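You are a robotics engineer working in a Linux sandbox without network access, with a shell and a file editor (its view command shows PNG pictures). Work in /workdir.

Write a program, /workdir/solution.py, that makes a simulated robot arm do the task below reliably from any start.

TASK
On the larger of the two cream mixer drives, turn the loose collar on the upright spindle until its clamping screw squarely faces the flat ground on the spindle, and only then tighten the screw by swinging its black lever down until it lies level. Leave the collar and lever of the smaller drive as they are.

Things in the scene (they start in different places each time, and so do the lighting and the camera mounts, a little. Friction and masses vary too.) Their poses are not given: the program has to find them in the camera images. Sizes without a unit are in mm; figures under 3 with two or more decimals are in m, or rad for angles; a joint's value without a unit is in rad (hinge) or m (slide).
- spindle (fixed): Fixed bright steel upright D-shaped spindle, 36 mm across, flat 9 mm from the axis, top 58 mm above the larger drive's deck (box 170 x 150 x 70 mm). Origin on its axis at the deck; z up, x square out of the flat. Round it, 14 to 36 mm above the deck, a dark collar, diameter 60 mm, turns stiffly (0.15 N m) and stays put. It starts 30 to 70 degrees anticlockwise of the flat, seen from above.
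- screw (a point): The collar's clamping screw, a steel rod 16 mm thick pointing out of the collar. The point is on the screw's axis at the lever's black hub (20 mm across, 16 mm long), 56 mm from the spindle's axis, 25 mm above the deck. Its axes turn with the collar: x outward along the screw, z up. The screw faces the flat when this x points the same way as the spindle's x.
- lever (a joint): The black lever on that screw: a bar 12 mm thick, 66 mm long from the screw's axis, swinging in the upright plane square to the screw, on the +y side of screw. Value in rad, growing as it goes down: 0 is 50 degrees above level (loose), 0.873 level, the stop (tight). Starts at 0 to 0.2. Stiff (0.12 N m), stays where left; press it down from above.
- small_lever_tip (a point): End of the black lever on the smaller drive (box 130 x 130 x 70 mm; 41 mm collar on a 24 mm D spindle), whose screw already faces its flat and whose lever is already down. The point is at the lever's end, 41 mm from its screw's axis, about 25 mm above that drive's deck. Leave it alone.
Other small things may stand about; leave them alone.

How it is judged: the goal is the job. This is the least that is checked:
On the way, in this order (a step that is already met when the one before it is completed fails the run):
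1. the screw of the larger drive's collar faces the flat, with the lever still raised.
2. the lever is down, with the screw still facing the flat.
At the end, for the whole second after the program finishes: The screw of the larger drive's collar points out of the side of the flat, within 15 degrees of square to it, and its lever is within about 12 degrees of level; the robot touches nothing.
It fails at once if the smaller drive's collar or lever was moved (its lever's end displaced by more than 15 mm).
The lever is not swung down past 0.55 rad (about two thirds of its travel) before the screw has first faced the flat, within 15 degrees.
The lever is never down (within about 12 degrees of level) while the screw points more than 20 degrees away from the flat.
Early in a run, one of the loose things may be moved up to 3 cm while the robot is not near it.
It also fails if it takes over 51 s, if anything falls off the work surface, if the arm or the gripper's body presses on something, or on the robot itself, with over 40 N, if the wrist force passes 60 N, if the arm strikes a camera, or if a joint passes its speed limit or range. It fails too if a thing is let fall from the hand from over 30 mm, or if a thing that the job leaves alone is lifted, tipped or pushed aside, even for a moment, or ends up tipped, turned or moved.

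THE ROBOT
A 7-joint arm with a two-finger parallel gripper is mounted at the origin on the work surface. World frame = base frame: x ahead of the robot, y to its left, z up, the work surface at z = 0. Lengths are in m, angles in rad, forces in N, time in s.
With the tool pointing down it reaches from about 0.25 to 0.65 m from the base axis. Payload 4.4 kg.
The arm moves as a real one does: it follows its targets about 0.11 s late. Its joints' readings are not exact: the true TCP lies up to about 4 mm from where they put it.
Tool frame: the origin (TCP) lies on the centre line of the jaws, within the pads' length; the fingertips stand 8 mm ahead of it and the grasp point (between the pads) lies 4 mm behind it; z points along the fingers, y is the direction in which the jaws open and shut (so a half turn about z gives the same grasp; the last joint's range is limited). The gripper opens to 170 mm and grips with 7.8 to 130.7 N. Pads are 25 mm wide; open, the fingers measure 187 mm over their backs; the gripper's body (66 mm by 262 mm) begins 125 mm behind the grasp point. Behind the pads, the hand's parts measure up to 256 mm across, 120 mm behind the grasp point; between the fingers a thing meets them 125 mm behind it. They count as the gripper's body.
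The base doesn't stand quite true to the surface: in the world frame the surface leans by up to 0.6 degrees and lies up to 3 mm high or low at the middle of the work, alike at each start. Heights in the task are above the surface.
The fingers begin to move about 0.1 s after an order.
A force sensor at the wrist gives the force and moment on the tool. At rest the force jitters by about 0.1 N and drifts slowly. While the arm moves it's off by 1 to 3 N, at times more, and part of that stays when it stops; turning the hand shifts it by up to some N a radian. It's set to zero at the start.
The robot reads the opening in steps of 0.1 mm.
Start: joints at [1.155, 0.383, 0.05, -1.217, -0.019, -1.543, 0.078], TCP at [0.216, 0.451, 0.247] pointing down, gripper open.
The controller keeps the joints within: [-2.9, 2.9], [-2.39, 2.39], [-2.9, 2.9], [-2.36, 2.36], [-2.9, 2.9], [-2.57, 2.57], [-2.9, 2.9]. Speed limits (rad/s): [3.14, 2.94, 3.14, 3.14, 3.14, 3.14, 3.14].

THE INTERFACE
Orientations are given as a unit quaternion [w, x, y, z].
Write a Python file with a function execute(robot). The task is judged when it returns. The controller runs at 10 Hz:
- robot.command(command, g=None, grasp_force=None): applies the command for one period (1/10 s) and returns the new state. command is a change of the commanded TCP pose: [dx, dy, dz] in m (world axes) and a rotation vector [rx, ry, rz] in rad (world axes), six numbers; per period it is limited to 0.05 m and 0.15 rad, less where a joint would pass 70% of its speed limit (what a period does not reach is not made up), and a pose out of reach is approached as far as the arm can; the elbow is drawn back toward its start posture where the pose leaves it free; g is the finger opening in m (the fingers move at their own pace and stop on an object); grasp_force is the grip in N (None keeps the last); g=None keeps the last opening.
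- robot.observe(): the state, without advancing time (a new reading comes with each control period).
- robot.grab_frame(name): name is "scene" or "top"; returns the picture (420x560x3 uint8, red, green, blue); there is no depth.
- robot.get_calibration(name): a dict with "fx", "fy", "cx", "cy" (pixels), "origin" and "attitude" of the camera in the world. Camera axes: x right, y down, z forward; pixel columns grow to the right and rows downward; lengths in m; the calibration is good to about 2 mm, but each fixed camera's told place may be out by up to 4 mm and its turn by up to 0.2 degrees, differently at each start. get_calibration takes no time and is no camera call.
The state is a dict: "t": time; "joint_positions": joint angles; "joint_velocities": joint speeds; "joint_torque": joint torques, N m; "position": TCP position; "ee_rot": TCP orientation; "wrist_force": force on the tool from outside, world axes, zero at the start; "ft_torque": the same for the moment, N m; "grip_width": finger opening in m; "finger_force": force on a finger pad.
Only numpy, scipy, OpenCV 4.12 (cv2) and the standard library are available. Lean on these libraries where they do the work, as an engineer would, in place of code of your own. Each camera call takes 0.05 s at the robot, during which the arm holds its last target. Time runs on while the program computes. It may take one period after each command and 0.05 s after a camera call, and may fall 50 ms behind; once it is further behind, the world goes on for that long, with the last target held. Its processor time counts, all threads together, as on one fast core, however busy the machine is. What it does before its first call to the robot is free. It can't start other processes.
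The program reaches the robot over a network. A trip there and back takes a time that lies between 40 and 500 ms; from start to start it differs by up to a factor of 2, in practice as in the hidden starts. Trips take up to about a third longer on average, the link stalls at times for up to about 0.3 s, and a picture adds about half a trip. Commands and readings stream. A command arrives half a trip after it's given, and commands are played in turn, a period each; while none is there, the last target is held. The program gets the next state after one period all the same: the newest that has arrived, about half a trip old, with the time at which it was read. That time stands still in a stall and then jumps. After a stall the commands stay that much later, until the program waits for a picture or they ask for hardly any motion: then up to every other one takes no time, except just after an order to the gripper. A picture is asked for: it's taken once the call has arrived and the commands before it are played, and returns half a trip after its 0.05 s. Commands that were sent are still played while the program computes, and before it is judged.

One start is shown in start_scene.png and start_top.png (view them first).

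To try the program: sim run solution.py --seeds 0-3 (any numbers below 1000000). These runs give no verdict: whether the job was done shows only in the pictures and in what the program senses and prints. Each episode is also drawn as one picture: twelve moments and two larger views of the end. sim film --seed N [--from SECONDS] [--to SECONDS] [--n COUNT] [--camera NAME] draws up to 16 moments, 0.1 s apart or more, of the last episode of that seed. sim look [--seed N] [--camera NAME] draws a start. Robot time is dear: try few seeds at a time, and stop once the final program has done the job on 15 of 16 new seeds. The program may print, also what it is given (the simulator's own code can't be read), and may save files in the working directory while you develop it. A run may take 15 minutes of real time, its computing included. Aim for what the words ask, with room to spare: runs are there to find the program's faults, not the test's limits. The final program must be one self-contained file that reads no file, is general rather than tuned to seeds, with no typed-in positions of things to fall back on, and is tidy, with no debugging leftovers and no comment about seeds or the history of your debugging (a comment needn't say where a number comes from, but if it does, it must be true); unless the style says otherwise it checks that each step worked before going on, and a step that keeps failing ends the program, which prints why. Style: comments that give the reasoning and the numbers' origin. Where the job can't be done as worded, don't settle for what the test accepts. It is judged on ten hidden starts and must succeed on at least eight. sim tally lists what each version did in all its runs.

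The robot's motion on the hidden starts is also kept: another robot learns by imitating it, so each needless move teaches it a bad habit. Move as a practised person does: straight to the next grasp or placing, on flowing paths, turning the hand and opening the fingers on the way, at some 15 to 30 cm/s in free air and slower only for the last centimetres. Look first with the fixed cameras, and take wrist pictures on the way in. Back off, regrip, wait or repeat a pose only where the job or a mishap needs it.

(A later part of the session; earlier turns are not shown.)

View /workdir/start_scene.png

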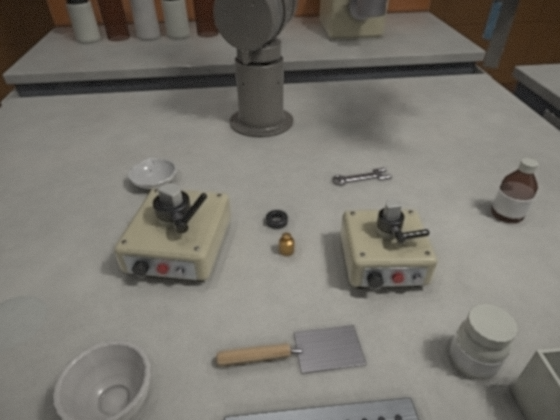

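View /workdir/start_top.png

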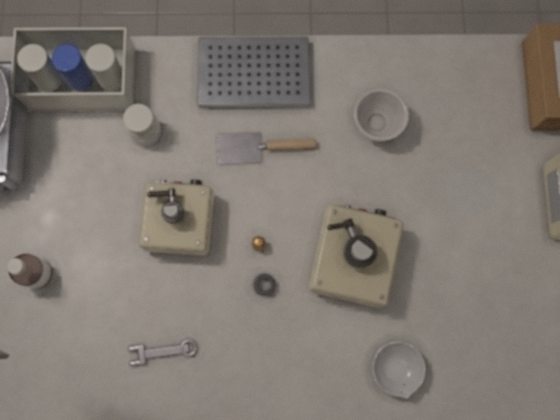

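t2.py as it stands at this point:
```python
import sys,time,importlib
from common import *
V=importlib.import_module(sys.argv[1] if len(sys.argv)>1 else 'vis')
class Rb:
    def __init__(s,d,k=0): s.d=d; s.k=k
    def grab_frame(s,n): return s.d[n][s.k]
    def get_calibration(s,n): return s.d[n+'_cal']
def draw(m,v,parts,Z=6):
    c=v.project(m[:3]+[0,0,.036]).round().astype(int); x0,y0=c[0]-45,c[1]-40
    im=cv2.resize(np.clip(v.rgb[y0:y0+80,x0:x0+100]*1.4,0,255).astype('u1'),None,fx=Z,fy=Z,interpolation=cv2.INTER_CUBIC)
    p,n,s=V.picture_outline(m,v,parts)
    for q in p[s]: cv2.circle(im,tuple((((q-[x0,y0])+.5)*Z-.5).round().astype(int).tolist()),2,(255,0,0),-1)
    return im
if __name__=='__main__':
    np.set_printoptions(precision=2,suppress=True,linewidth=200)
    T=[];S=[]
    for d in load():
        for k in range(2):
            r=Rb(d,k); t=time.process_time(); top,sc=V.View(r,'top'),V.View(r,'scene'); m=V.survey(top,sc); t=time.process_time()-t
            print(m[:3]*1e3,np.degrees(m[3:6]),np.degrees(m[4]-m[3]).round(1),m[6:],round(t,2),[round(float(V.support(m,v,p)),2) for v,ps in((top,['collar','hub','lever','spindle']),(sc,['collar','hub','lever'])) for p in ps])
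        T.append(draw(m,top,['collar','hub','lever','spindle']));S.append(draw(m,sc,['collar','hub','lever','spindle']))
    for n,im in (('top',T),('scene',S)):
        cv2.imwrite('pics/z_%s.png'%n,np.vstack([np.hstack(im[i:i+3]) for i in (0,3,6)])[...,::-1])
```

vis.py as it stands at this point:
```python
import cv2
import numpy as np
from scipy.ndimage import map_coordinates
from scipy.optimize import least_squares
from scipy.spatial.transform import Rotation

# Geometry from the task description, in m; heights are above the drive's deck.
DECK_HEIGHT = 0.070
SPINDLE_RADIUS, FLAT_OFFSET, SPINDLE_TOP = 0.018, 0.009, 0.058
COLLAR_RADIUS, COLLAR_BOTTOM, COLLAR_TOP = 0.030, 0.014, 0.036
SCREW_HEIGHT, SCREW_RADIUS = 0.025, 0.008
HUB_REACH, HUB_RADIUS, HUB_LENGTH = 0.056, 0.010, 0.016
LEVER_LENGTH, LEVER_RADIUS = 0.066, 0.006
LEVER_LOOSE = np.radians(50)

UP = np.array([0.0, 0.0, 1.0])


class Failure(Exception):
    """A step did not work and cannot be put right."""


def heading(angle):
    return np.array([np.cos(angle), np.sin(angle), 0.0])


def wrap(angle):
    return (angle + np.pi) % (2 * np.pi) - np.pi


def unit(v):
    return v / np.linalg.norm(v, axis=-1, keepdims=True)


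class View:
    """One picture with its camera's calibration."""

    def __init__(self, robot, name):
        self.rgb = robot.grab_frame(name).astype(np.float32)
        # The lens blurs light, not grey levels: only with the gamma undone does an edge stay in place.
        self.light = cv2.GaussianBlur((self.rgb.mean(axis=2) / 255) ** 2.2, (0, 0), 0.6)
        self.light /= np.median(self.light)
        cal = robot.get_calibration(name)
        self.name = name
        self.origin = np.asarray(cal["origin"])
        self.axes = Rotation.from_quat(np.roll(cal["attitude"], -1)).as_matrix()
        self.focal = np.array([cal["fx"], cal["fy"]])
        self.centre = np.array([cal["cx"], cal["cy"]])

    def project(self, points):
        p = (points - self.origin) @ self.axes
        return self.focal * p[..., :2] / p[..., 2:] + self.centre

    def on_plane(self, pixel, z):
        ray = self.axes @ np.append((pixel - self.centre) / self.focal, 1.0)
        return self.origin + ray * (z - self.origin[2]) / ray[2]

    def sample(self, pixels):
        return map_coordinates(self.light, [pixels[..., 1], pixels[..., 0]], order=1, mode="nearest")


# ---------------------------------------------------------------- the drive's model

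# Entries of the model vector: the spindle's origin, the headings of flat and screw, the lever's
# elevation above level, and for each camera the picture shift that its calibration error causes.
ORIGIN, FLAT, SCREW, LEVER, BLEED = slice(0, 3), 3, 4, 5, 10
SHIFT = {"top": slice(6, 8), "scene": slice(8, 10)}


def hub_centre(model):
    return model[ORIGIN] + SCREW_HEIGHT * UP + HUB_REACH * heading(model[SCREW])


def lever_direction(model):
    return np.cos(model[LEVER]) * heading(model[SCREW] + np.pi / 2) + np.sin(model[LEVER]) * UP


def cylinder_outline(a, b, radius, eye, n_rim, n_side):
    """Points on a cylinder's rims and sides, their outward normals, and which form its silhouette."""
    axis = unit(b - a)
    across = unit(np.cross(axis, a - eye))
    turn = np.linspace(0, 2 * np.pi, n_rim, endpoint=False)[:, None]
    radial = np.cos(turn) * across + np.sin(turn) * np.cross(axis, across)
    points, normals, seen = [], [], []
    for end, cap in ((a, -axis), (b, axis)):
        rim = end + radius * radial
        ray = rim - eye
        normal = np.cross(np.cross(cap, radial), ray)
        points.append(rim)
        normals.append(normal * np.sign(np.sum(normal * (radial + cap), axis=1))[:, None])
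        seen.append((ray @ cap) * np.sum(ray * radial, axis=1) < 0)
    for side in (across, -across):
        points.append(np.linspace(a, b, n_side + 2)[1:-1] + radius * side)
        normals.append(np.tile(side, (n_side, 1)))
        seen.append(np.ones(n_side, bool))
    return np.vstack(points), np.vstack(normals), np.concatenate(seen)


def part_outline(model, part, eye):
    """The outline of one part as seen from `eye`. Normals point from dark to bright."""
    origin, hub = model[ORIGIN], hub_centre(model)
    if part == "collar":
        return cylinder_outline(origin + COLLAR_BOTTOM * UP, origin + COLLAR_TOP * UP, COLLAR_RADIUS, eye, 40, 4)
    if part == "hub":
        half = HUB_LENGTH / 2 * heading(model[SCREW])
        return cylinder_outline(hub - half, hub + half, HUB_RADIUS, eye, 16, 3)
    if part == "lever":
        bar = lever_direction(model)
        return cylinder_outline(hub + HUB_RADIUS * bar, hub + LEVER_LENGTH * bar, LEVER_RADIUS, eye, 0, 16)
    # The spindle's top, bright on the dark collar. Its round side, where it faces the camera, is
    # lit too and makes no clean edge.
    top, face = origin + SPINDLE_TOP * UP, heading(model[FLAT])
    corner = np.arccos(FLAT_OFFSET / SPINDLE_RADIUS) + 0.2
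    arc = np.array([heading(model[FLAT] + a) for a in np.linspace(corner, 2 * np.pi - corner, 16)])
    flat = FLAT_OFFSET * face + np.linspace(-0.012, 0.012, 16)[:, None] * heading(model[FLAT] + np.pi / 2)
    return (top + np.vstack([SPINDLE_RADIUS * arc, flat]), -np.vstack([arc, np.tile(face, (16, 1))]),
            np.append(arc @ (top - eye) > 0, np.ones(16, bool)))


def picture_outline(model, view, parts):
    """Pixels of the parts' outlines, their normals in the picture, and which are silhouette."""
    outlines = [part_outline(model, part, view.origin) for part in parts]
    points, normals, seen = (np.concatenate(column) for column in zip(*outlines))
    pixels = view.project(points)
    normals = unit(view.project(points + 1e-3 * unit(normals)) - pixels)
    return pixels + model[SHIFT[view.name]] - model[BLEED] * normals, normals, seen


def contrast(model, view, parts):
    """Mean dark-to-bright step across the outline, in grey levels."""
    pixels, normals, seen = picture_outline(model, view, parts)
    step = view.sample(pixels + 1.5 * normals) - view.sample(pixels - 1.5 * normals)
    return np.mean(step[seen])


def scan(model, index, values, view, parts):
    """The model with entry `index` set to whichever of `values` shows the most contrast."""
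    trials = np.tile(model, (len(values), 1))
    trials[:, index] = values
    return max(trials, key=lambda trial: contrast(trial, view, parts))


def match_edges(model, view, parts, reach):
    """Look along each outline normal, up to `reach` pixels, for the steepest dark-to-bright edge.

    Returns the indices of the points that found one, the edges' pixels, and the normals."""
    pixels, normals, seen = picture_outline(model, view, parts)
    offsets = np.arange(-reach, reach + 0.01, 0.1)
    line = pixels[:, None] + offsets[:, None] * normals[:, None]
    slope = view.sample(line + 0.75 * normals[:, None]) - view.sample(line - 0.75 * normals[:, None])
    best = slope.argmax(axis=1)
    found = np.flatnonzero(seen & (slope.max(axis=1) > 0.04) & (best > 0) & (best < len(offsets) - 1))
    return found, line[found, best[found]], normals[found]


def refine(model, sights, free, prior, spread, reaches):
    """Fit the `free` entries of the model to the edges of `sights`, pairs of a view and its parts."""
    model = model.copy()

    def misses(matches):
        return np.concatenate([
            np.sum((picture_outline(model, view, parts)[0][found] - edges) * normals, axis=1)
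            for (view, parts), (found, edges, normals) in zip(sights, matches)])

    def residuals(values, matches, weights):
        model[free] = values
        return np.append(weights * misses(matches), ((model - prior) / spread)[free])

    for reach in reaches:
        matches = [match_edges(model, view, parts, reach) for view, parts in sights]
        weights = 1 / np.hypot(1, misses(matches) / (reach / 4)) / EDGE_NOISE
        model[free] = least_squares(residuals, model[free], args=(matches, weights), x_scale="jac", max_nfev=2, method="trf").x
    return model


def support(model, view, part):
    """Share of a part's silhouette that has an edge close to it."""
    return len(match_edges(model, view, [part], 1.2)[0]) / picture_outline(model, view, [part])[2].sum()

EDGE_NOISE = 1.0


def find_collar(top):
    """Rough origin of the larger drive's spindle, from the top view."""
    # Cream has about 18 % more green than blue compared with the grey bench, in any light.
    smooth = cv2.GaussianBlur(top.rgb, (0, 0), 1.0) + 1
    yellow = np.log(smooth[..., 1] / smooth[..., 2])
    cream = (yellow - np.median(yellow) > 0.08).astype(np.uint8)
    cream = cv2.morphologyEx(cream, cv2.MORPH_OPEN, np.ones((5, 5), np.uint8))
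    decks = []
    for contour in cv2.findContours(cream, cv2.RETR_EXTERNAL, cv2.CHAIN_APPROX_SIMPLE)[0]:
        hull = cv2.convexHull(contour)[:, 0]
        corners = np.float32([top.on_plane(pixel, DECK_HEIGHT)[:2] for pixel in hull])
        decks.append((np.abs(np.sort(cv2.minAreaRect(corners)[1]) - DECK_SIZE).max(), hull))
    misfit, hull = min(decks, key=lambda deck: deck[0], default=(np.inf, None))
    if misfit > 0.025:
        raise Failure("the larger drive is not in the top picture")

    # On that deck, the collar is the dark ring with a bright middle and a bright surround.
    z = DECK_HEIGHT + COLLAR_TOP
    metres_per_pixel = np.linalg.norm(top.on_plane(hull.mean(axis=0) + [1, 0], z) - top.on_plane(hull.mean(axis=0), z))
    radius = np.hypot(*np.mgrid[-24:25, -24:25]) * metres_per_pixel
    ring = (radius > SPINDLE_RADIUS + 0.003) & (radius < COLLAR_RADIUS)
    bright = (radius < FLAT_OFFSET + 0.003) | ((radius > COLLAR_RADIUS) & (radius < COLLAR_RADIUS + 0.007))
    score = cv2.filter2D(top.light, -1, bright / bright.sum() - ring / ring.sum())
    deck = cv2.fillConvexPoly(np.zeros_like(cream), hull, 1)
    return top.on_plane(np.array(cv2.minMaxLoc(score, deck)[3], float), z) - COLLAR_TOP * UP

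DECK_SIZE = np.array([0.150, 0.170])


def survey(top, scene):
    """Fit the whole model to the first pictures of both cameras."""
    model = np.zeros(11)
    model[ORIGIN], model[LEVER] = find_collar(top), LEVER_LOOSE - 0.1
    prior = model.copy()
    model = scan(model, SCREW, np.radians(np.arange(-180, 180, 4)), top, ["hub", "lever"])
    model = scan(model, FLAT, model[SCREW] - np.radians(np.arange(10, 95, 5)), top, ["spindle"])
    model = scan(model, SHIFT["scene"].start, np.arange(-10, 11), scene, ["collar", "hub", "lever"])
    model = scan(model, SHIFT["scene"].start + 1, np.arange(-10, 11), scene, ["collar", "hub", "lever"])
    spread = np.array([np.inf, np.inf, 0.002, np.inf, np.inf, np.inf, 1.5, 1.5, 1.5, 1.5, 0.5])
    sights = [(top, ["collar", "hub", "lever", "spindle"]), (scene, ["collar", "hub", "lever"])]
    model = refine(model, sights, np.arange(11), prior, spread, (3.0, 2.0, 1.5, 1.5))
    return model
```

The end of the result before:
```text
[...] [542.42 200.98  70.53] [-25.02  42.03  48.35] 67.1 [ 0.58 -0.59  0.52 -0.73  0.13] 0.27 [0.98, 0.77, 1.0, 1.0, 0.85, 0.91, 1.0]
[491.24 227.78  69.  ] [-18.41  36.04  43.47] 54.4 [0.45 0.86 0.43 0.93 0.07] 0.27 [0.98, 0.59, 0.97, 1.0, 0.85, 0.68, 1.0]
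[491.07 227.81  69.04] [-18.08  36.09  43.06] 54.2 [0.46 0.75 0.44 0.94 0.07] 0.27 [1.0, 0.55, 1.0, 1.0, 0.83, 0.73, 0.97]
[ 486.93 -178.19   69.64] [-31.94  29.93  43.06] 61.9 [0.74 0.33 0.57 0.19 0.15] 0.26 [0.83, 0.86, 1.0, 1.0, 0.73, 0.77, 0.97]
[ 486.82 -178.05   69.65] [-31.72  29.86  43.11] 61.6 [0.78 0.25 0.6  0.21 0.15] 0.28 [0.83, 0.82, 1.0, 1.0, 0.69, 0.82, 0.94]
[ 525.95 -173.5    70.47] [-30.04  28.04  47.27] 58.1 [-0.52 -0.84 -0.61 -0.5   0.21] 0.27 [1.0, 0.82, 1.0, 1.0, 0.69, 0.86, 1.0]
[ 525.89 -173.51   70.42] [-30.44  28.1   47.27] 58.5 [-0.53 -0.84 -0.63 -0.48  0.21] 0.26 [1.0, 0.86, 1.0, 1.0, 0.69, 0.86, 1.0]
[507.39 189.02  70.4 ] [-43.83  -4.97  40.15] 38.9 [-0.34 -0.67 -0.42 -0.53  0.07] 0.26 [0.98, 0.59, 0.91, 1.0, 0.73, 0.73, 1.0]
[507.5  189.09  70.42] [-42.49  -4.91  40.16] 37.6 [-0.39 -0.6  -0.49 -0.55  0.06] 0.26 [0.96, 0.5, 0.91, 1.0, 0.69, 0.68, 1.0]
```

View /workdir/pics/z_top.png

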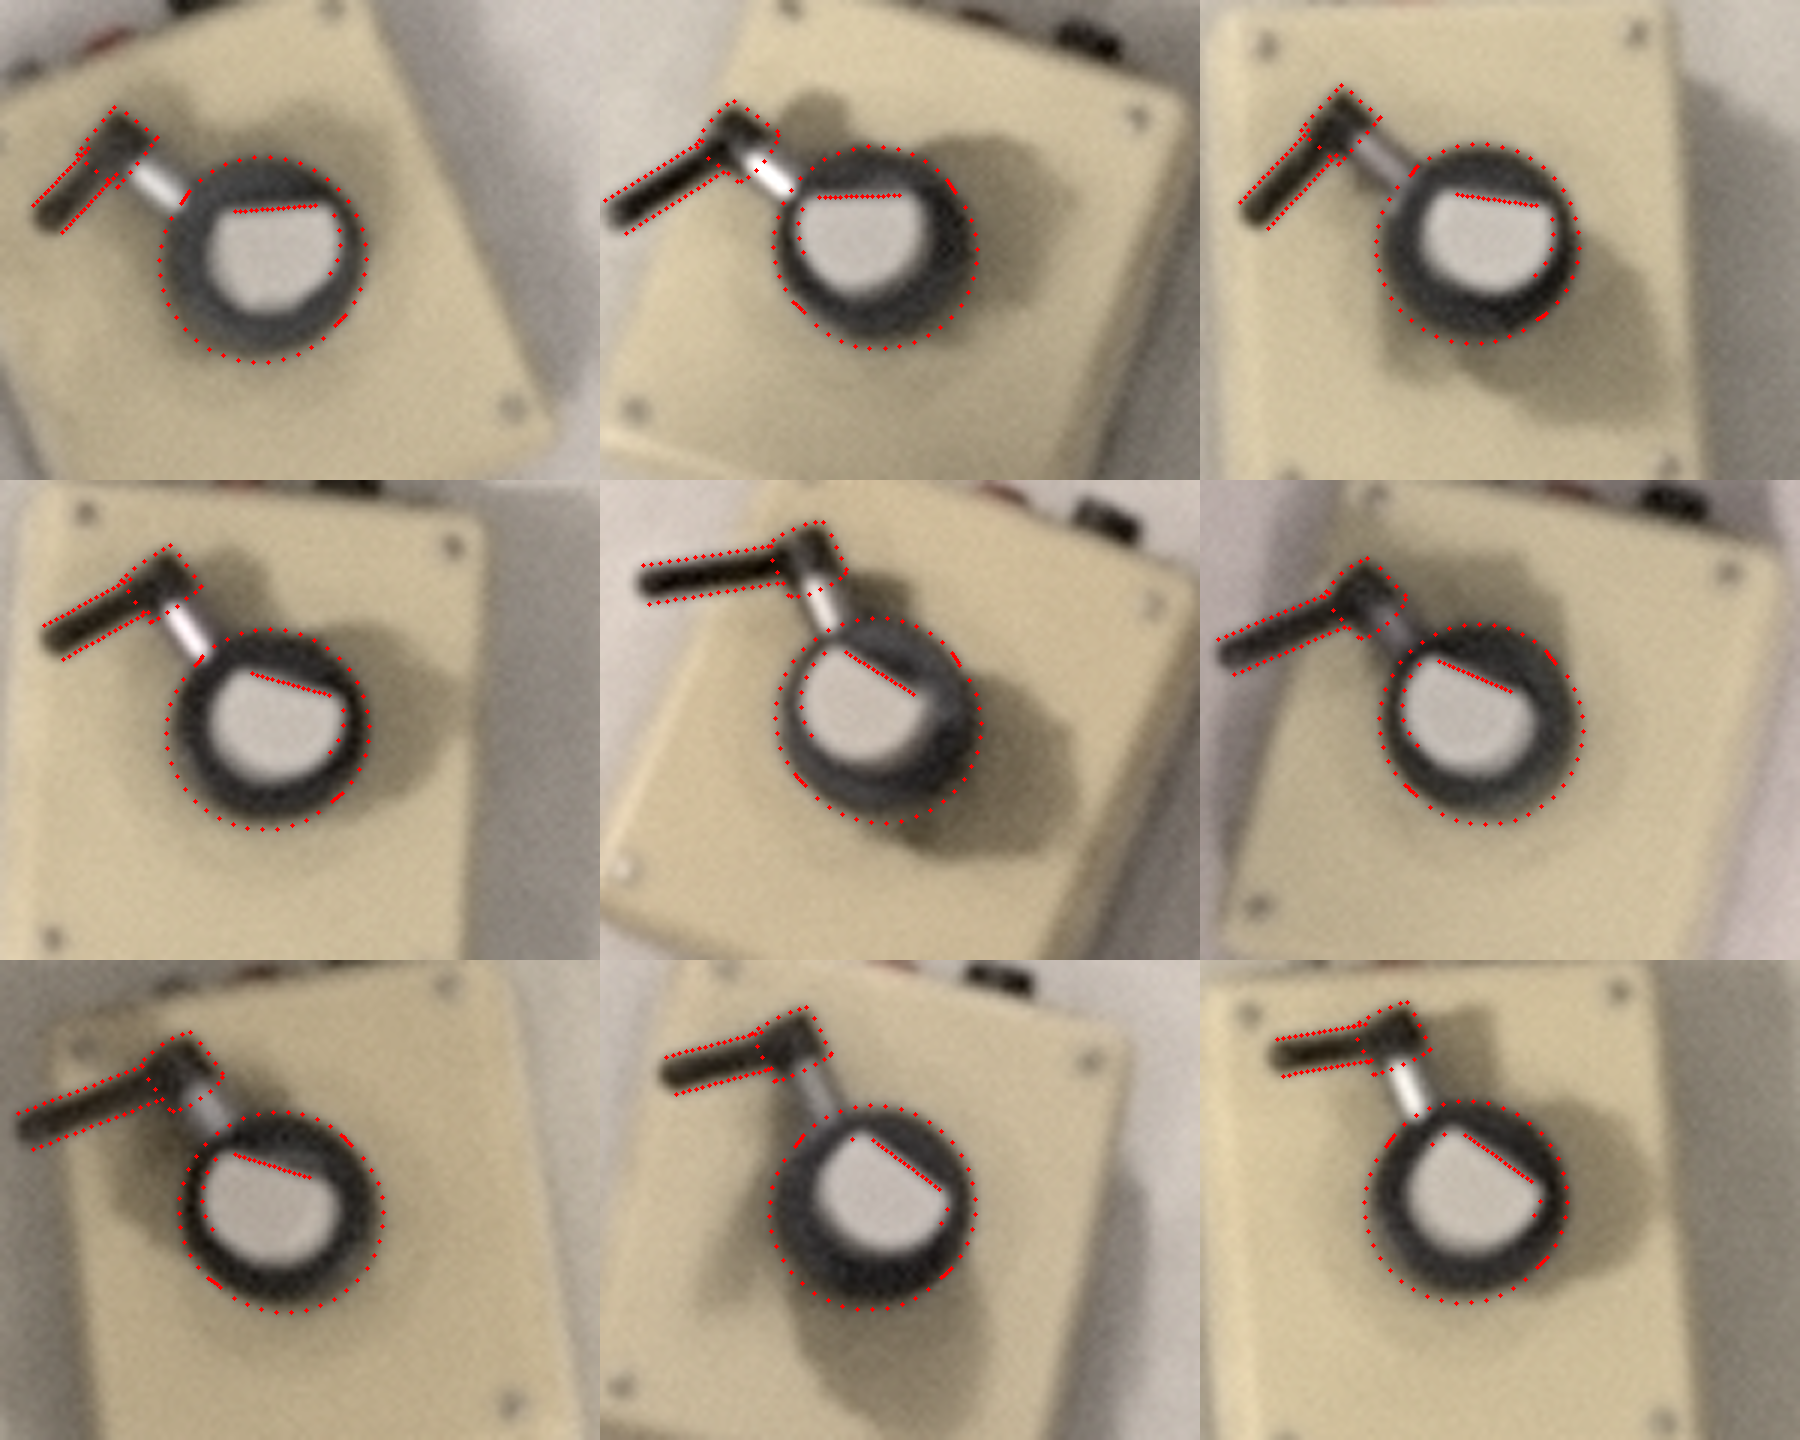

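```bash
cd /workdir; python3 - <<'E'
s=open('vis.py').read()
s=s.replace('''    return found, line[found, best[found]], normals[found]''','''    # The centroid of the slope's peak places the edge more finely than its highest sample.
    peak = np.maximum(slope - 0.7 * slope.max(axis=1, keepdims=True), 0) * (np.abs(offsets - offsets[best, None]) < 1.5)
    offset = peak[found] @ offsets / peak[found].sum(axis=1)
    return found, pixels[found] + offset[:, None] * normals[found], normals[found]''')
open('vis.py','w').write(s)
E
python3 t2.py | cut -c1-60
cat > mot.py <<'E'

PERIOD=0.1
import pickle
class Arm:
    def __init__(s,robot):
        s.robot=robot; s.state=robot.observe(); s.pos=np.array(s.state['position']); s.rot=Rotation.from_quat(np.roll(s.state['ee_rot'],-1)); s.log=[]; s.tag=''
    def step(s,pos=None,yaw=None,g=None,f=None):
        pos=s.pos if pos is None else pos
        rot=s.rot if yaw is None else Rotation.from_euler('xz',[np.pi,yaw])
        s.state=s.robot.command(np.r_[pos-s.pos,(rot*s.rot.inv()).as_rotvec()],g,f); s.pos=np.array(pos); s.rot=rot
        st=s.state; m=Rotation.from_quat(np.roll(st['ee_rot'],-1)).as_matrix(); y=np.arctan2(m[1,0],m[0,0]); Rz=Rotation.from_euler('z',y).inv()
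        c=rot.as_matrix()
        print('%s %.2f'%(s.tag,st['t']),'cmd',Rz.apply(s.pos-s.ref)*1e3,'p',Rz.apply(st['position']-s.ref)*1e3,'yaw %.1f %.1f'%(np.degrees(np.arctan2(c[1,0],c[0,0])),np.degrees(y)),'F',Rz.apply(st['wrist_force']),'Mz %.2f w %.1f ff %.1f'%(st['ft_torque'][2],st['grip_width']*1e3,st['finger_force']))
def sm(n): t=np.linspace(0,1,n+1)[1:]; return t*t*(3-2*t)
def execute(robot):
    np.set_printoptions(precision=1,suppress=True,linewidth=200)
    m=survey(View(robot,'top'),View(robot,'scene')); print(m[:3]*1e3,np.degrees(m[3:6]))
    a=Arm(robot); a.ref=m[:3]; p0=a.pos.copy(); x=a.rot.apply([1,0,0]); y0=np.arctan2(x[1],x[0])
    G=m[:3]+0.029*UP; H=np.r_[G[:2],0.22]
    for t in sm(30): a.step(p0+(H-p0)*t,y0+(m[4]-y0)*t,0.09)
    for t in sm(12): a.step(H+(G-H)*t)
    for i in range(4): a.step()
    a.tag='close'
    for i in range(12): a.step(g=0.04,f=15)
    a.tag='probe'
    for d in (heading(m[4]),heading(m[4]+np.pi/2)):
        for i in range(4): a.step(G+0.001*d)
        for i in range(4): a.step(G)
    a.tag='turn'
    for t in sm(15): a.step(yaw=m[4]+(m[3]-m[4])*t)
    for i in range(4): a.step()
    ims=[robot.grab_frame('scene')]
    a.tag='open'
    for i in range(6): a.step(g=0.076)
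    a.tag='up'
    U=G+0.07*UP; V=U+HUB_REACH*heading(m[3])
    for t in sm(8): a.step(G+(U-G)*t)
    for t in sm(8): a.step(U+(V-U)*t)
    for i in range(3): a.step()
    ims.append(robot.grab_frame('scene')); ims.append(robot.grab_frame('top'))
    pickle.dump((m,ims),open('/workdir/exp.pkl','wb'))
E
cat vis.py mot.py > exp.py; sim run exp.py --seeds 0
```

```text
[ 489.01 -203.12   67.73] [-1.59 44.22 48.09] 45.8 [-1.22  1
[ 488.91 -203.16   67.71] [-1.83 44.24 48.06] 46.1 [-1.22  1
[517.31 185.19  70.89] [ 2.43 54.   47.45] 51.6 [-0.03 -0.62
[517.45 185.1   70.92] [ 2.3  53.93 47.37] 51.6 [-0.07 -0.54
[ 469.02 -205.53   69.3 ] [-7.53 48.44 42.32] 56.0 [ 1.15 -0
[ 469.09 -205.49   69.35] [-7.93 48.39 42.32] 56.3 [ 1.15 -0
[ 465.2  -208.22   69.42] [-18.91  32.36  42.47] 51.3 [-0.37
[ 465.24 -208.29   69.42] [-18.44  32.3   42.41] 50.7 [-0.38
[483.02 187.51  70.8 ] [-24.33  33.05  46.29] 57.4 [ 0.02 -1
[483.11 187.52  70.84] [-24.13  33.05  46.41] 57.2 [ 0.   -1
[542.36 201.07  70.62] [-25.32  41.92  47.7 ] 67.2 [ 0.57 -0
[542.46 201.08  70.62] [-25.26  41.89  48.  ] 67.2 [ 0.59 -0
[491.17 227.75  68.98] [-18.78  35.99  43.18] 54.8 [0.41 0.8
[491.14 227.8   69.05] [-18.12  36.03  42.98] 54.2 [0.43 0.7
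[ 486.85 -178.17   69.59] [-31.82  29.88  43.11] 61.7 [0.71 
[ 486.82 -178.09   69.57] [-31.91  29.85  43.17] 61.8 [0.71 
[ 525.85 -173.48   70.46] [-29.72  28.    47.2 ] 57.7 [-0.51
[ 525.81 -173.52   70.43] [-29.86  28.01  47.2 ] 57.9 [-0.5 
[507.45 189.08  70.38] [-44.02  -5.02  40.1 ] 39.0 [-0.38 -0
[507.5  189.11  70.4 ] [-43.32  -5.04  40.13] 38.3 [-0.43 -0
seed 0: ran (13.98 s, 0.26 s of it while the program computed)
  peaks (forces smoothed over 0.04 s; joint_speed as a share of its limit): {'wrist_N': 33.04, 'joint_speed': 0.26}
  printed:
    [517.5 185.1  70.9] [ 2.4 54.  47.5]
     0.57 cmd [108.8 385.4 175. ] p [109.2 386.7 175.1] yaw 64.4 64.4 F [-0.1 -0.  -0.1] Mz -0.00 w 170.1 ff 0.0
     0.67 cmd [108.  381.7 174.7] p [109.4 386.6 175.1] yaw 64.3 64.4 F [0.1 0.1 0.1] Mz -0.00 w 164.2 ff 0.0
     0.77 cmd [107.6 375.5 174.3] p [110.7 385.5 175. ] yaw 64.1 64.6 F [-0.4  1.6  0.5] Mz -0.01 w 140.9 ff 0.0
     0.88 cmd [104.7 367.7 173.8] p [109.  380.  174.3] yaw 63.9 64.5 F [ 0.2  1.  -0.9] Mz -0.01 w 112.2 ff 0.0
     0.97 cmd [ 99.8 358.4 173.1] p [104.3 371.5 174. ] yaw 63.6 64.2 F [-0.7  0.7 -0.5] Mz -0.01 w 93.2 ff 0.0
     1.07 cmd [ 94.6 347.4 172.4] p [ 99.7 363.6 173.7] yaw 63.3 63.9 F [1.2 1.3 0. ] Mz -0.01 w 90.5 ff 0.0
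     1.18 cmd [ 88.9 334.8 171.5] p [ 94.1 352.4 173.2] yaw 63.0 63.5 F [-0.4  0.1  0.2] Mz -0.01 w 90.1 ff 0.0
     1.27 cmd [ 83.  320.8 170.5] p [ 88.5 340.3 172.5] yaw 62.6 63.1 F [-0.2  1.1  0. ] Mz 0.00 w 90.1 ff 0.0
     1.38 cmd [ 76.8 305.5 169.4] p [ 82.6 326.9 171.5] yaw 62.2 62.7 F [ 1.4  1.4 -1.3] Mz -0.00 w 89.9 ff 0.0
     1.48 cmd [ 70.4 289.2 168.3] p [ 76.4 312.3 170.5] yaw 61.7 62.3 F [ 0.4 -0.1  0.4] Mz -0.00 w 89.9 ff 0.0
     1.57 cmd [ 64.4 271.9 167.1] p [ 71.1 298.7 169.6] yaw 61.2 62.0 F [-0.1  1.4 -0. ] Mz 0.00 w 89.9 ff 0.0
     1.68 cmd [ 57.9 253.9 165.9] p [ 64.5 281.  168.3] yaw 60.7 61.5 F [-0.5  0.2 -0.3] Mz 0.00 w 89.9 ff 0.0
     1.77 cmd [ 51.7 235.2 164.7] p [ 58.6 264.8 167.6] yaw 60.2 61.0 F [ 1.8  1.6 -1.2] Mz -0.00 w 89.9 ff 0.0
     1.87 cmd [ 45.6 216.2 163.4] p [ 52.3 246.5 167.6] yaw 59.7 60.5 F [ 0.4 -0.7  0. ] Mz -0.00 w 89.9 ff 0.0
     1.97 cmd [ 39.6 197.  162.1] p [ 45.6 227.8 167.8] yaw 59.2 60.0 F [ 0.  -1.6 -0.4] Mz 0.00 w 89.9 ff 0.0
     2.08 cmd [ 33.9 177.6 160.8] p [ 37.3 207.5 167.1] yaw 58.7 59.4 F [-0.4  0.1 -0.4] Mz -0.01 w 89.9 ff 0.0
     2.17 cmd [ 28.7 158.4 159.5] p [ 31.2 188.4 165.6] yaw 58.2 58.9 F [-0.6  1.3 -0. ] Mz 0.00 w 89.9 ff 0.0
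     2.27 cmd [ 24.  139.4 158.2] p [ 26.3 169.  164.3] yaw 57.7 58.4 F [ 1.3 -0.7  0.6] Mz -0.00 w 89.9 ff 0.0
     2.38 cmd [ 19.7 120.9 157. ] p [ 22.1 149.7 163.1] yaw 57.2 57.9 F [-1.   0.7 -0.1] Mz 0.00 w 89.9 ff 0.0
     2.47 cmd [ 15.9 103.  155.8] p [ 18.9 132.2 162. ] yaw 56.7 57.4 F [0.4 0.2 0.1] Mz -0.00 w 89.9 ff 0.0
     2.58 cmd [ 12.4  85.9 154.7] p [ 15.9 111.7 160.8] yaw 56.3 56.9 F [-0.5  0.4  0.4] Mz 0.00 w 89.9 ff 0.0
     2.67 cmd [  9.4  69.9 153.6] p [ 13.2  92.8 159.8] yaw 55.8 56.3 F [ 0.7 -0.4 -0.7] Mz -0.01 w 89.9 ff 0.0
     2.77 cmd [  6.8  55.  152.7] p [  9.6  75.  159. ] yaw 55.5 55.7 F [ 1.5 -0.7 -1.9] Mz -0.00 w 89.9 ff 0.0
     2.87 cmd [  4.8  41.5 151.8] p [  6.2  59.6 158.2] yaw 55.1 55.2 F [-0.9 -1.6  0.4] Mz -0.00 w 89.9 ff 0.0
     2.98 cmd [  3.2  29.6 151. ] p [  4.  45. 157.] yaw 54.8 54.8 F [-0.2 -1.2  0.4] Mz -0.00 w 89.9 ff 0.0
     3.08 cmd [  2.   19.4 150.3] p [  3.8  34.6 154.7] yaw 54.5 54.6 F [1.3 0.  0.7] Mz -0.01 w 89.9 ff 0.0
     3.17 cmd [  1.1  11.2 149.8] p [  3.8  26.2 152.5] yaw 54.3 54.5 F [ 0.3  0.7 -1.1] Mz -0.00 w 89.9 ff 0.0
     3.27 cmd [  0.5   5.1 149.4] p [  2.4  15.9 150.9] yaw 54.2 54.3 F [ 0.2 -1.   0.5] Mz -0.00 w 89.9 ff 0.0
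     3.38 cmd [  0.1   1.3 149.2] p [  1.4   8.4 150.2] yaw 54.1 54.2 F [-0.8 -0.6 -0.6] Mz -0.01 w 89.9 ff 0.0
     3.47 cmd [ -0.   -0.  149.1] p [  0.9   3.7 149.8] yaw 54.0 54.1 F [ 0.1 -0.3 -0. ] Mz 0.00 w 89.9 ff 0.0
     3.58 cmd [  0.    0.  146.7] p [  0.5   0.8 149.5] yaw 54.0 54.0 F [-0.  -0.5  0. ] Mz -0.01 w 89.9 ff 0.0
     3.67 cmd [  0.    0.  140.2] p [  0.5   0.2 149.3] yaw 54.0 54.0 F [-0.2  0.  -0.5] Mz -0.01 w 89.9 ff 0.0
     3.77 cmd [  0.    0.  130.3] p [  0.2   0.5 146.3] yaw 54.0 54.1 F [-0.3 -0.6  1.5] Mz -0.01 w 89.9 ff 0.0
     3.87 cmd [  0.   0. 118.] p [  0.5   0.2 138.7] yaw 54.0 54.1 F [ 0.7 -0.7  1. ] Mz -0.00 w 89.9 ff 0.0
     3.98 cmd [  0.    0.  103.9] p [  0.2   0.3 125.7] yaw 54.0 54.1 F [-0.3  0.1  0. ] Mz -0.01 w 89.9 ff 0.0
     4.07 cmd [ 0.  0. 89.] p [  0.    0.3 113.3] yaw 54.0 54.1 F [-0.4 -0.7  1.6] Mz 0.00 w 89.9 ff 0.0
     4.17 cmd [ 0.   0.  74.2] p [ 0.1  0.2 97.7] yaw 54.0 54.1 F [-0.9 -1.1  0.3] Mz -0.00 w 89.9 ff 0.0
     4.27 cmd [ 0.   0.  60.1] p [ 0.   0.1 84.1] yaw 54.0 54.1 F [-0.5 -1.2  0.5] Mz 0.00 w 89.9 ff 0.0
     4.38 cmd [ 0.   0.  47.8] p [-0.   0.1 68.3] yaw 54.0 54.1 F [ 0.5  1.5 -0.3] Mz -0.00 w 89.9 ff 0.0
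     4.47 cmd [ 0.   0.  37.9] p [-0.2  0.  56. ] yaw 54.0 54.2 F [ 1.1  0.4 -1.4] Mz -0.00 w 89.9 ff 0.0
     4.57 cmd [ 0.   0.  31.4] p [-0.2 -0.1 44.5] yaw 54.0 54.2 F [ 0.9 -0.5 -1.3] Mz -0.00 w 89.9 ff 0.0
     4.67 cmd [ 0.  0. 29.] p [-0.7 -1.1 35.3] yaw 54.0 54.1 F [-0.7 -0.9 -1. ] Mz -0.00 w 89.9 ff 0.0
     4.78 cmd [ 0.  0. 29.] p [-1.2 -1.6 30.8] yaw 54.0 54.0 F [-0.6 -0.4 -0.8] Mz -0.00 w 89.9 ff 0.0
     4.87 cmd [ 0.  0. 29.] p [-1.  -1.7 29.7] yaw 54.0 54.0 F [ 0.1 -0.3 -0. ] Mz 0.00 w 89.9 ff 0.0
     4.97 cmd [ 0.  0. 29.] p [-0.9 -1.8 29.5] yaw 54.0 54.0 F [ 0.1 -0.3 -0.3] Mz 0.00 w 89.9 ff 0.0
     5.08 cmd [ 0.  0. 29.] p [-1.1 -1.6 29.3] yaw 54.0 53.9 F [-0.  -0.4 -0.4] Mz 0.00 w 89.9 ff 0.0
    close 5.17 cmd [ 0.  0. 29.] p [-1.3 -1.5 29.1] yaw 54.0 53.9 F [-0.9 -0.6 -0.3] Mz -0.00 w 89.9 ff 0.0
    close 5.28 cmd [ 0.  0. 29.] p [-0.4  0.1 28.6] yaw 54.0 54.0 F [-0.3 -0.5 -0.1] Mz -0.00 w 84.2 ff 0.0
    close 5.38 cmd [ 0.  0. 29.] p [ 0.7 -0.1 28.3] yaw 54.0 54.0 F [ -0.2 -26.1 -14.1] Mz -0.09 w 62.4 ff 14.3
    close 5.47 cmd [ 0.  0. 29.] p [ 0.7 -1.5 28.2] yaw 54.0 54.0 F [ -0.9 -12.4  -2.8] Mz 0.03 w 59.8 ff 15.1
    close 5.58 cmd [ 0.  0. 29.] p [ 0.7 -1.5 28.2] yaw 54.0 54.0 F [ -4.4 -13.5   1.8] Mz 0.13 w 59.8 ff 15.0
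    close 5.67 cmd [ 0.  0. 29.] p [ 0.8 -1.5 28.2] yaw 54.0 54.0 F [ -6.4 -13.    5.5] Mz 0.13 w 59.8 ff 15.0
    close 5.77 cmd [ 0.  0. 29.] p [ 0.8 -1.5 28.1] yaw 54.0 54.0 F [-9.1 -9.4 10.7] Mz 0.10 w 59.8 ff 15.0
    close 5.87 cmd [ 0.  0. 29.] p [ 0.8 -1.5 28.1] yaw 54.0 53.9 F [-9.5 -8.1 17.8] Mz -0.01 w 59.8 ff 15.0
    close 5.97 cmd [ 0.  0. 29.] p [ 0.9 -1.5 28. ] yaw 54.0 53.9 F [-12.4  -5.7  22. ] Mz -0.06 w 59.8 ff 15.0
    close 6.08 cmd [ 0.  0. 29.] p [ 0.9 -1.5 27.9] yaw 54.0 53.9 F [-12.   -4.6  26. ] Mz -0.08 w 59.8 ff 15.0
    close 6.17 cmd [ 0.  0. 29.] p [ 0.9 -1.5 27.9] yaw 54.0 53.9 F [-12.8  -4.1  26.3] Mz -0.08 w 59.8 ff 15.1
    close 6.28 cmd [ 0.  0. 29.] p [ 1.  -1.5 27.7] yaw 54.0 53.9 F [-11.8  -5.1  25.8] Mz -0.07 w 59.8 ff 15.0
    probe 6.38 cmd [ 1.  0. 29.] p [ 1.  -1.5 27.7] yaw 54.0 53.9 F [-11.5  -5.2  25.9] Mz -0.06 w 59.8 ff 15.1
    probe 6.47 cmd [ 1.  0. 29.] p [ 1.1 -1.6 27.6] yaw 54.0 53.9 F [-14.6  -4.3  27.9] Mz -0.03 w 59.8 ff 15.1
    probe 6.58 cmd [ 1.  0. 29.] p [ 1.1 -1.6 27.6] yaw 54.0 53.9 F [-15.8  -3.9  26.3] Mz -0.05 w 59.8 ff 15.1
    probe 6.67 cmd [ 1.  0. 29.] p [ 1.2 -1.6 27.5] yaw 54.0 53.9 F [-13.8  -5.2  23.5] Mz -0.05 w 59.8 ff 15.0
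    probe 6.78 cmd [ 0.  0. 29.] p [ 1.2 -1.6 27.5] yaw 54.0 53.9 F [-16.2  -3.3  24.9] Mz 0.02 w 59.8 ff 15.1
    probe 6.87 cmd [ 0.  0. 29.] p [ 1.2 -1.5 27.3] yaw 54.0 53.9 F [-9.3 -6.3 27.3] Mz -0.06 w 59.8 ff 15.0
    probe 6.97 cmd [ 0.  0. 29.] p [ 1.3 -1.5 27.2] yaw 54.0 53.9 F [-8.  -6.9 27.8] Mz -0.08 w 59.8 ff 15.0
    probe 7.07 cmd [ 0.  0. 29.] p [ 1.3 -1.5 27.2] yaw 54.0 54.0 F [-7.7 -7.  27.7] Mz -0.11 w 59.8 ff 15.0
    probe 7.17 cmd [-0.  1. 29.] p [ 1.3 -1.5 27.1] yaw 54.0 54.0 F [-7.1 -7.5 27.4] Mz -0.06 w 59.8 ff 15.0
    probe 7.28 cmd [-0.  1. 29.] p [ 1.3 -1.5 27.2] yaw 54.0 53.9 F [ -2.1 -13.7  14.8] Mz -0.00 w 59.8 ff 15.0
    probe 7.38 cmd [-0.  1. 29.] p [ 1.3 -1.5 27.1] yaw 54.0 53.9 F [ -1.8 -15.1  14. ] Mz -0.01 w 59.8 ff 15.0
    probe 7.47 cmd [-0.  1. 29.] p [ 1.3 -1.5 27.2] yaw 54.0 54.0 F [ -2.2 -15.8  14. ] Mz -0.04 w 59.8 ff 15.0
    probe 7.58 cmd [ 0.  0. 29.] p [ 1.3 -1.5 27.2] yaw 54.0 53.9 F [ -2.2 -15.1  14.5] Mz -0.00 w 59.8 ff 15.0
    probe 7.67 cmd [ 0.  0. 29.] p [ 1.3 -1.5 27.1] yaw 54.0 53.9 F [ -3.3 -11.4  20.1] Mz 0.06 w 59.8 ff 15.0
    probe 7.78 cmd [ 0.  0. 29.] p [ 1.3 -1.5 27.1] yaw 54.0 53.9 F [-5.6 -9.6 26.3] Mz 0.11 w 59.8 ff 15.0
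    probe 7.88 cmd [ 0.  0. 29.] p [ 1.3 -1.5 27.1] yaw 54.0 53.9 F [-6.4 -8.8 28. ] Mz 0.06 w 59.8 ff 15.0
    turn 7.97 cmd [ 0.  0. 29.] p [ 1.3 -1.6 27.1] yaw 53.4 53.9 F [-8.  -6.8 29.9] Mz -0.09 w 59.8 ff 15.1
    turn 8.07 cmd [ 0.  0. 29.] p [ 1.4 -1.6 27. ] yaw 51.5 53.6 F [-7.2 -7.1 27.8] Mz 0.16 w 59.8 ff 15.0
    turn 8.17 cmd [ 0.  0. 29.] p [ 1.4 -1.5 27. ] yaw 48.7 52.5 F [-8.  -7.2 28. ] Mz 0.18 w 59.8 ff 15.0
    turn 8.27 cmd [ 0.  0. 29.] p [ 1.4 -1.5 27.1] yaw 45.0 50.4 F [ 0.7 -4.6 18.9] Mz 0.17 w 59.8 ff 15.0
    turn 8.38 cmd [ 0.  0. 29.] p [ 1.4 -1.4 27.3] yaw 40.6 47.0 F [  8.2 -13.   -9.2] Mz 0.18 w 59.8 ff 15.0
    turn 8.47 cmd [ 0.  0. 29.] p [ 1.4 -1.3 27.5] yaw 35.9 43.0 F [ 12.5 -15.  -24.3] Mz 0.17 w 59.8 ff 15.0
    turn 8.57 cmd [ 0.  0. 29.] p [ 1.5 -1.2 27.5] yaw 30.8 38.5 F [ 11.5 -13.1 -22.3] Mz 0.17 w 59.8 ff 15.0
    turn 8.68 cmd [ 0.  0. 29.] p [ 1.7 -1.1 27.5] yaw 25.7 33.6 F [  7.8 -10.8 -17. ] Mz 0.15 w 59.8 ff 15.0
    turn 8.77 cmd [ 0.  0. 29.] p [ 1.8 -1.  27.5] yaw 20.6 28.9 F [  6.4  -9.3 -13. ] Mz 0.15 w 59.8 ff 15.0
    turn 8.88 cmd [ 0.  0. 29.] p [ 1.9 -0.9 27.5] yaw 15.8 23.4 F [  4.   -7.6 -12.3] Mz 0.15 w 59.8 ff 15.0
    turn 8.97 cmd [ 0.  0. 29.] p [ 1.9 -0.7 27.5] yaw 11.5 18.5 F [  4.5  -8.4 -10. ] Mz 0.14 w 59.8 ff 15.0
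    turn 9.07 cmd [ 0.  0. 29.] p [ 2.  -0.6 27.5] yaw 7.8 14.0 F [  5.   -7.6 -10.2] Mz 0.14 w 59.8 ff 15.0
    turn 9.17 cmd [ 0.  0. 29.] p [ 2.  -0.5 27.5] yaw 4.9 10.3 F [  6.3  -6.9 -10.7] Mz 0.14 w 59.8 ff 15.0
    turn 9.27 cmd [ 0.  0. 29.] p [ 2.  -0.4 27.5] yaw 3.1 7.0 F [  6.9  -6.5 -10. ] Mz 0.13 w 59.8 ff 15.0
    turn 9.38 cmd [ 0.  0. 29.] p [ 2.  -0.3 27.4] yaw 2.4 4.4 F [ 6.7 -6.  -9.9] Mz 0.13 w 59.8 ff 15.0
    turn 9.45 cmd [ 0.  0. 29.] p [ 2.1 -0.3 27.5] yaw 2.4 3.4 F [ 6.6 -5.9 -9.7] Mz 0.14 w 59.8 ff 15.0
    turn 9.57 cmd [ 0.  0. 29.] p [ 2.  -0.3 27.5] yaw 2.4 2.6 F [  6.9  -6.1 -10.1] Mz 0.13 w 59.8 ff 15.0
    turn 9.68 cmd [ 0.  0. 29.] p [ 2.1 -0.2 27.4] yaw 2.4 2.4 F [  7.6 -15.6  -4.4] Mz 0.12 w 59.8 ff 15.0
    turn 9.77 cmd [ 0.  0. 29.] p [ 2.1 -0.2 27.3] yaw 2.4 2.4 F [  5.3 -12.4   8.2] Mz 0.11 w 59.8 ff 15.0
    open 10.02 cmd [ 0.  0. 29.] p [ 2.1 -0.2 27.1] yaw 2.4 2.4 F [  1.4 -11.5  32.2] Mz -0.01 w 59.8 ff 15.0
    open 10.12 cmd [ 0.  0. 29.] p [ 1.7  1.5 26.5] yaw 2.4 2.4 F [ 4.4 -1.4  3.1] Mz -0.02 w 67.2 ff 0.0
    open 10.22 cmd [ 0.  0. 29.] p [ 1.   4.6 25.8] yaw 2.4 2.6 F [ 0.6 -0.7 -0. ] Mz -0.01 w 74.7 ff 0.0
    open 10.32 cmd [ 0.  0. 29.] p [ 0.6  4.3 25.5] yaw 2.4 2.6 F [ 1.6 -1.7 -0.1] Mz -0.02 w 75.8 ff 0.0
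    open 10.42 cmd [ 0.  0. 29.] p [ 0.1  2.3 26.7] yaw 2.4 2.5 F [ 1.3 -1.2  0.3] Mz -0.02 w 75.9 ff 0.0
    open 10.53 cmd [ 0.  0. 29.] p [ 0.4  1.3 28.2] yaw 2.4 2.4 F [ 1.4 -1.4  0.2] Mz -0.02 w 76.0 ff 0.0
    up 10.62 cmd [ 0.  0. 32.] p [ 0.4  0.8 29. ] yaw 2.4 2.4 F [ 1.8 -1.5 -0.2] Mz -0.02 w 76.0 ff 0.0
    up 10.72 cmd [ 0.   0.  39.9] p [-0.5  0.2 30.3] yaw 2.4 2.4 F [ 2.4 -1.4 -0. ] Mz -0.02 w 76.0 ff 0.0
    up 10.82 cmd [ 0.   0.  51.1] p [-3.4 -1.  33.4] yaw 2.4 2.4 F [ 0.2 -2.9 -1.5] Mz -0.01 w 76.0 ff 0.0
    up 10.92 cmd [ 0.  0. 64.] p [-3.1 -1.  42.9] yaw 2.4 2.4 F [ 2.4 -2.3 -1.2] Mz -0.01 w 76.0 ff 0.0
    up 11.03 cmd [ 0.   0.  76.9] p [-1.1 -0.2 57.3] yaw 2.4 2.4 F [ 2.1 -2.6  0.8] Mz -0.02 w 76.0 ff 0.0
    up 11.12 cmd [ 0.   0.  88.1] p [-0.5 -0.  69.6] yaw 2.4 2.4 F [ 0.6 -2.5 -0.3] Mz -0.02 w 76.0 ff 0.0
    up 11.22 cmd [ 0.  0. 96.] p [-0.3  0.  81.8] yaw 2.4 2.4 F [ 0.3 -0.5 -1.1] Mz -0.02 w 76.0 ff 0.0
    up 11.32 cmd [ 0.  0. 99.] p [-0.   0.1 91.9] yaw 2.4 2.4 F [ 0.6 -2.1  0.9] Mz -0.02 w 76.0 ff 0.0
    up 11.42 cmd [ 2.4  0.  99. ] p [ 0.4  0.3 97.9] yaw 2.4 2.4 F [ 1.3 -2.1 -0.2] Mz -0.02 w 76.0 ff 0.0
    up 11.53 cmd [ 8.7 -0.  99. ] p [  1.4   0.2 100.5] yaw 2.4 2.4 F [ 0.7 -1.4 -1.6] Mz -0.01 w 76.0 ff 0.0
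    up 11.62 cmd [17.7 -0.  99. ] p [  5.6   0.4 104.4] yaw 2.4 2.4 F [-0.3 -2.1  1. ] Mz -0.01 w 76.0 ff 0.0
    up 11.72 cmd [28.  0. 99.] p [ 13.7   0.6 105.7] yaw 2.4 2.4 F [ 1.  -2.4  0.9] Mz -0.02 w 76.0 ff 0.0
    up 11.82 cmd [38.3  0.1 99. ] p [ 23.8   0.6 104.3] yaw 2.4 2.3 F [-0.2 -1.9  0.1] Mz -0.02 w 76.0 ff 0.0
    up 11.93 cmd [47.2  0.1 99. ] p [ 34.1   0.6 104. ] yaw 2.4 2.3 F [ 2.5 -2.5  0.3] Mz -0.02 w 76.0 ff 0.0
    up 12.03 cmd [53.6  0.1 99. ] p [ 43.8   0.5 103.9] yaw 2.4 2.3 F [ 1.9 -2.2 -0.5] Mz -0.01 w 76.0 ff 0.0
    up 12.12 cmd [56.   0.1 99. ] p [ 51.    0.6 103.6] yaw 2.4 2.3 F [ 2.3 -1.7  0.4] Mz -0.02 w 76.0 ff 0.0
    up 12.22 cmd [56.   0.1 99. ] p [ 55.9   0.4 102.6] yaw 2.4 2.3 F [ 2.1 -1.4  0.4] Mz -0.02 w 76.0 ff 0.0
    up 12.32 cmd [56.   0.1 99. ] p [ 56.5   0.2 101.1] yaw 2.4 2.4 F [ 1.5 -0.8 -0.2] Mz -0.01 w 76.0 ff 0.0
    up 12.43 cmd [56. -0. 99.] p [ 56.5   0.2 100.8] yaw 2.4 2.4 F [ 1.1 -1.   0.1] Mz -0.01 w 76.0 ff 0.0
seed 0 drawn, picture: /workdir/pics/film_11_0.png
1 run
```

View /workdir/pics/film_11_0.png

```bash
cd /workdir; python3 - <<'E'
import pickle,cv2,numpy as np
m,ims=pickle.load(open('exp.pkl','rb'))
cv2.imwrite('pics/e.png',np.hstack([cv2.resize(np.clip(i[90:270,330:480]*1.3,0,255).astype('u1'),None,fx=5,fy=5,interpolation=cv2.INTER_CUBIC) for i in ims[:2]])[...,::-1])
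E
```

View /workdir/pics/e.png

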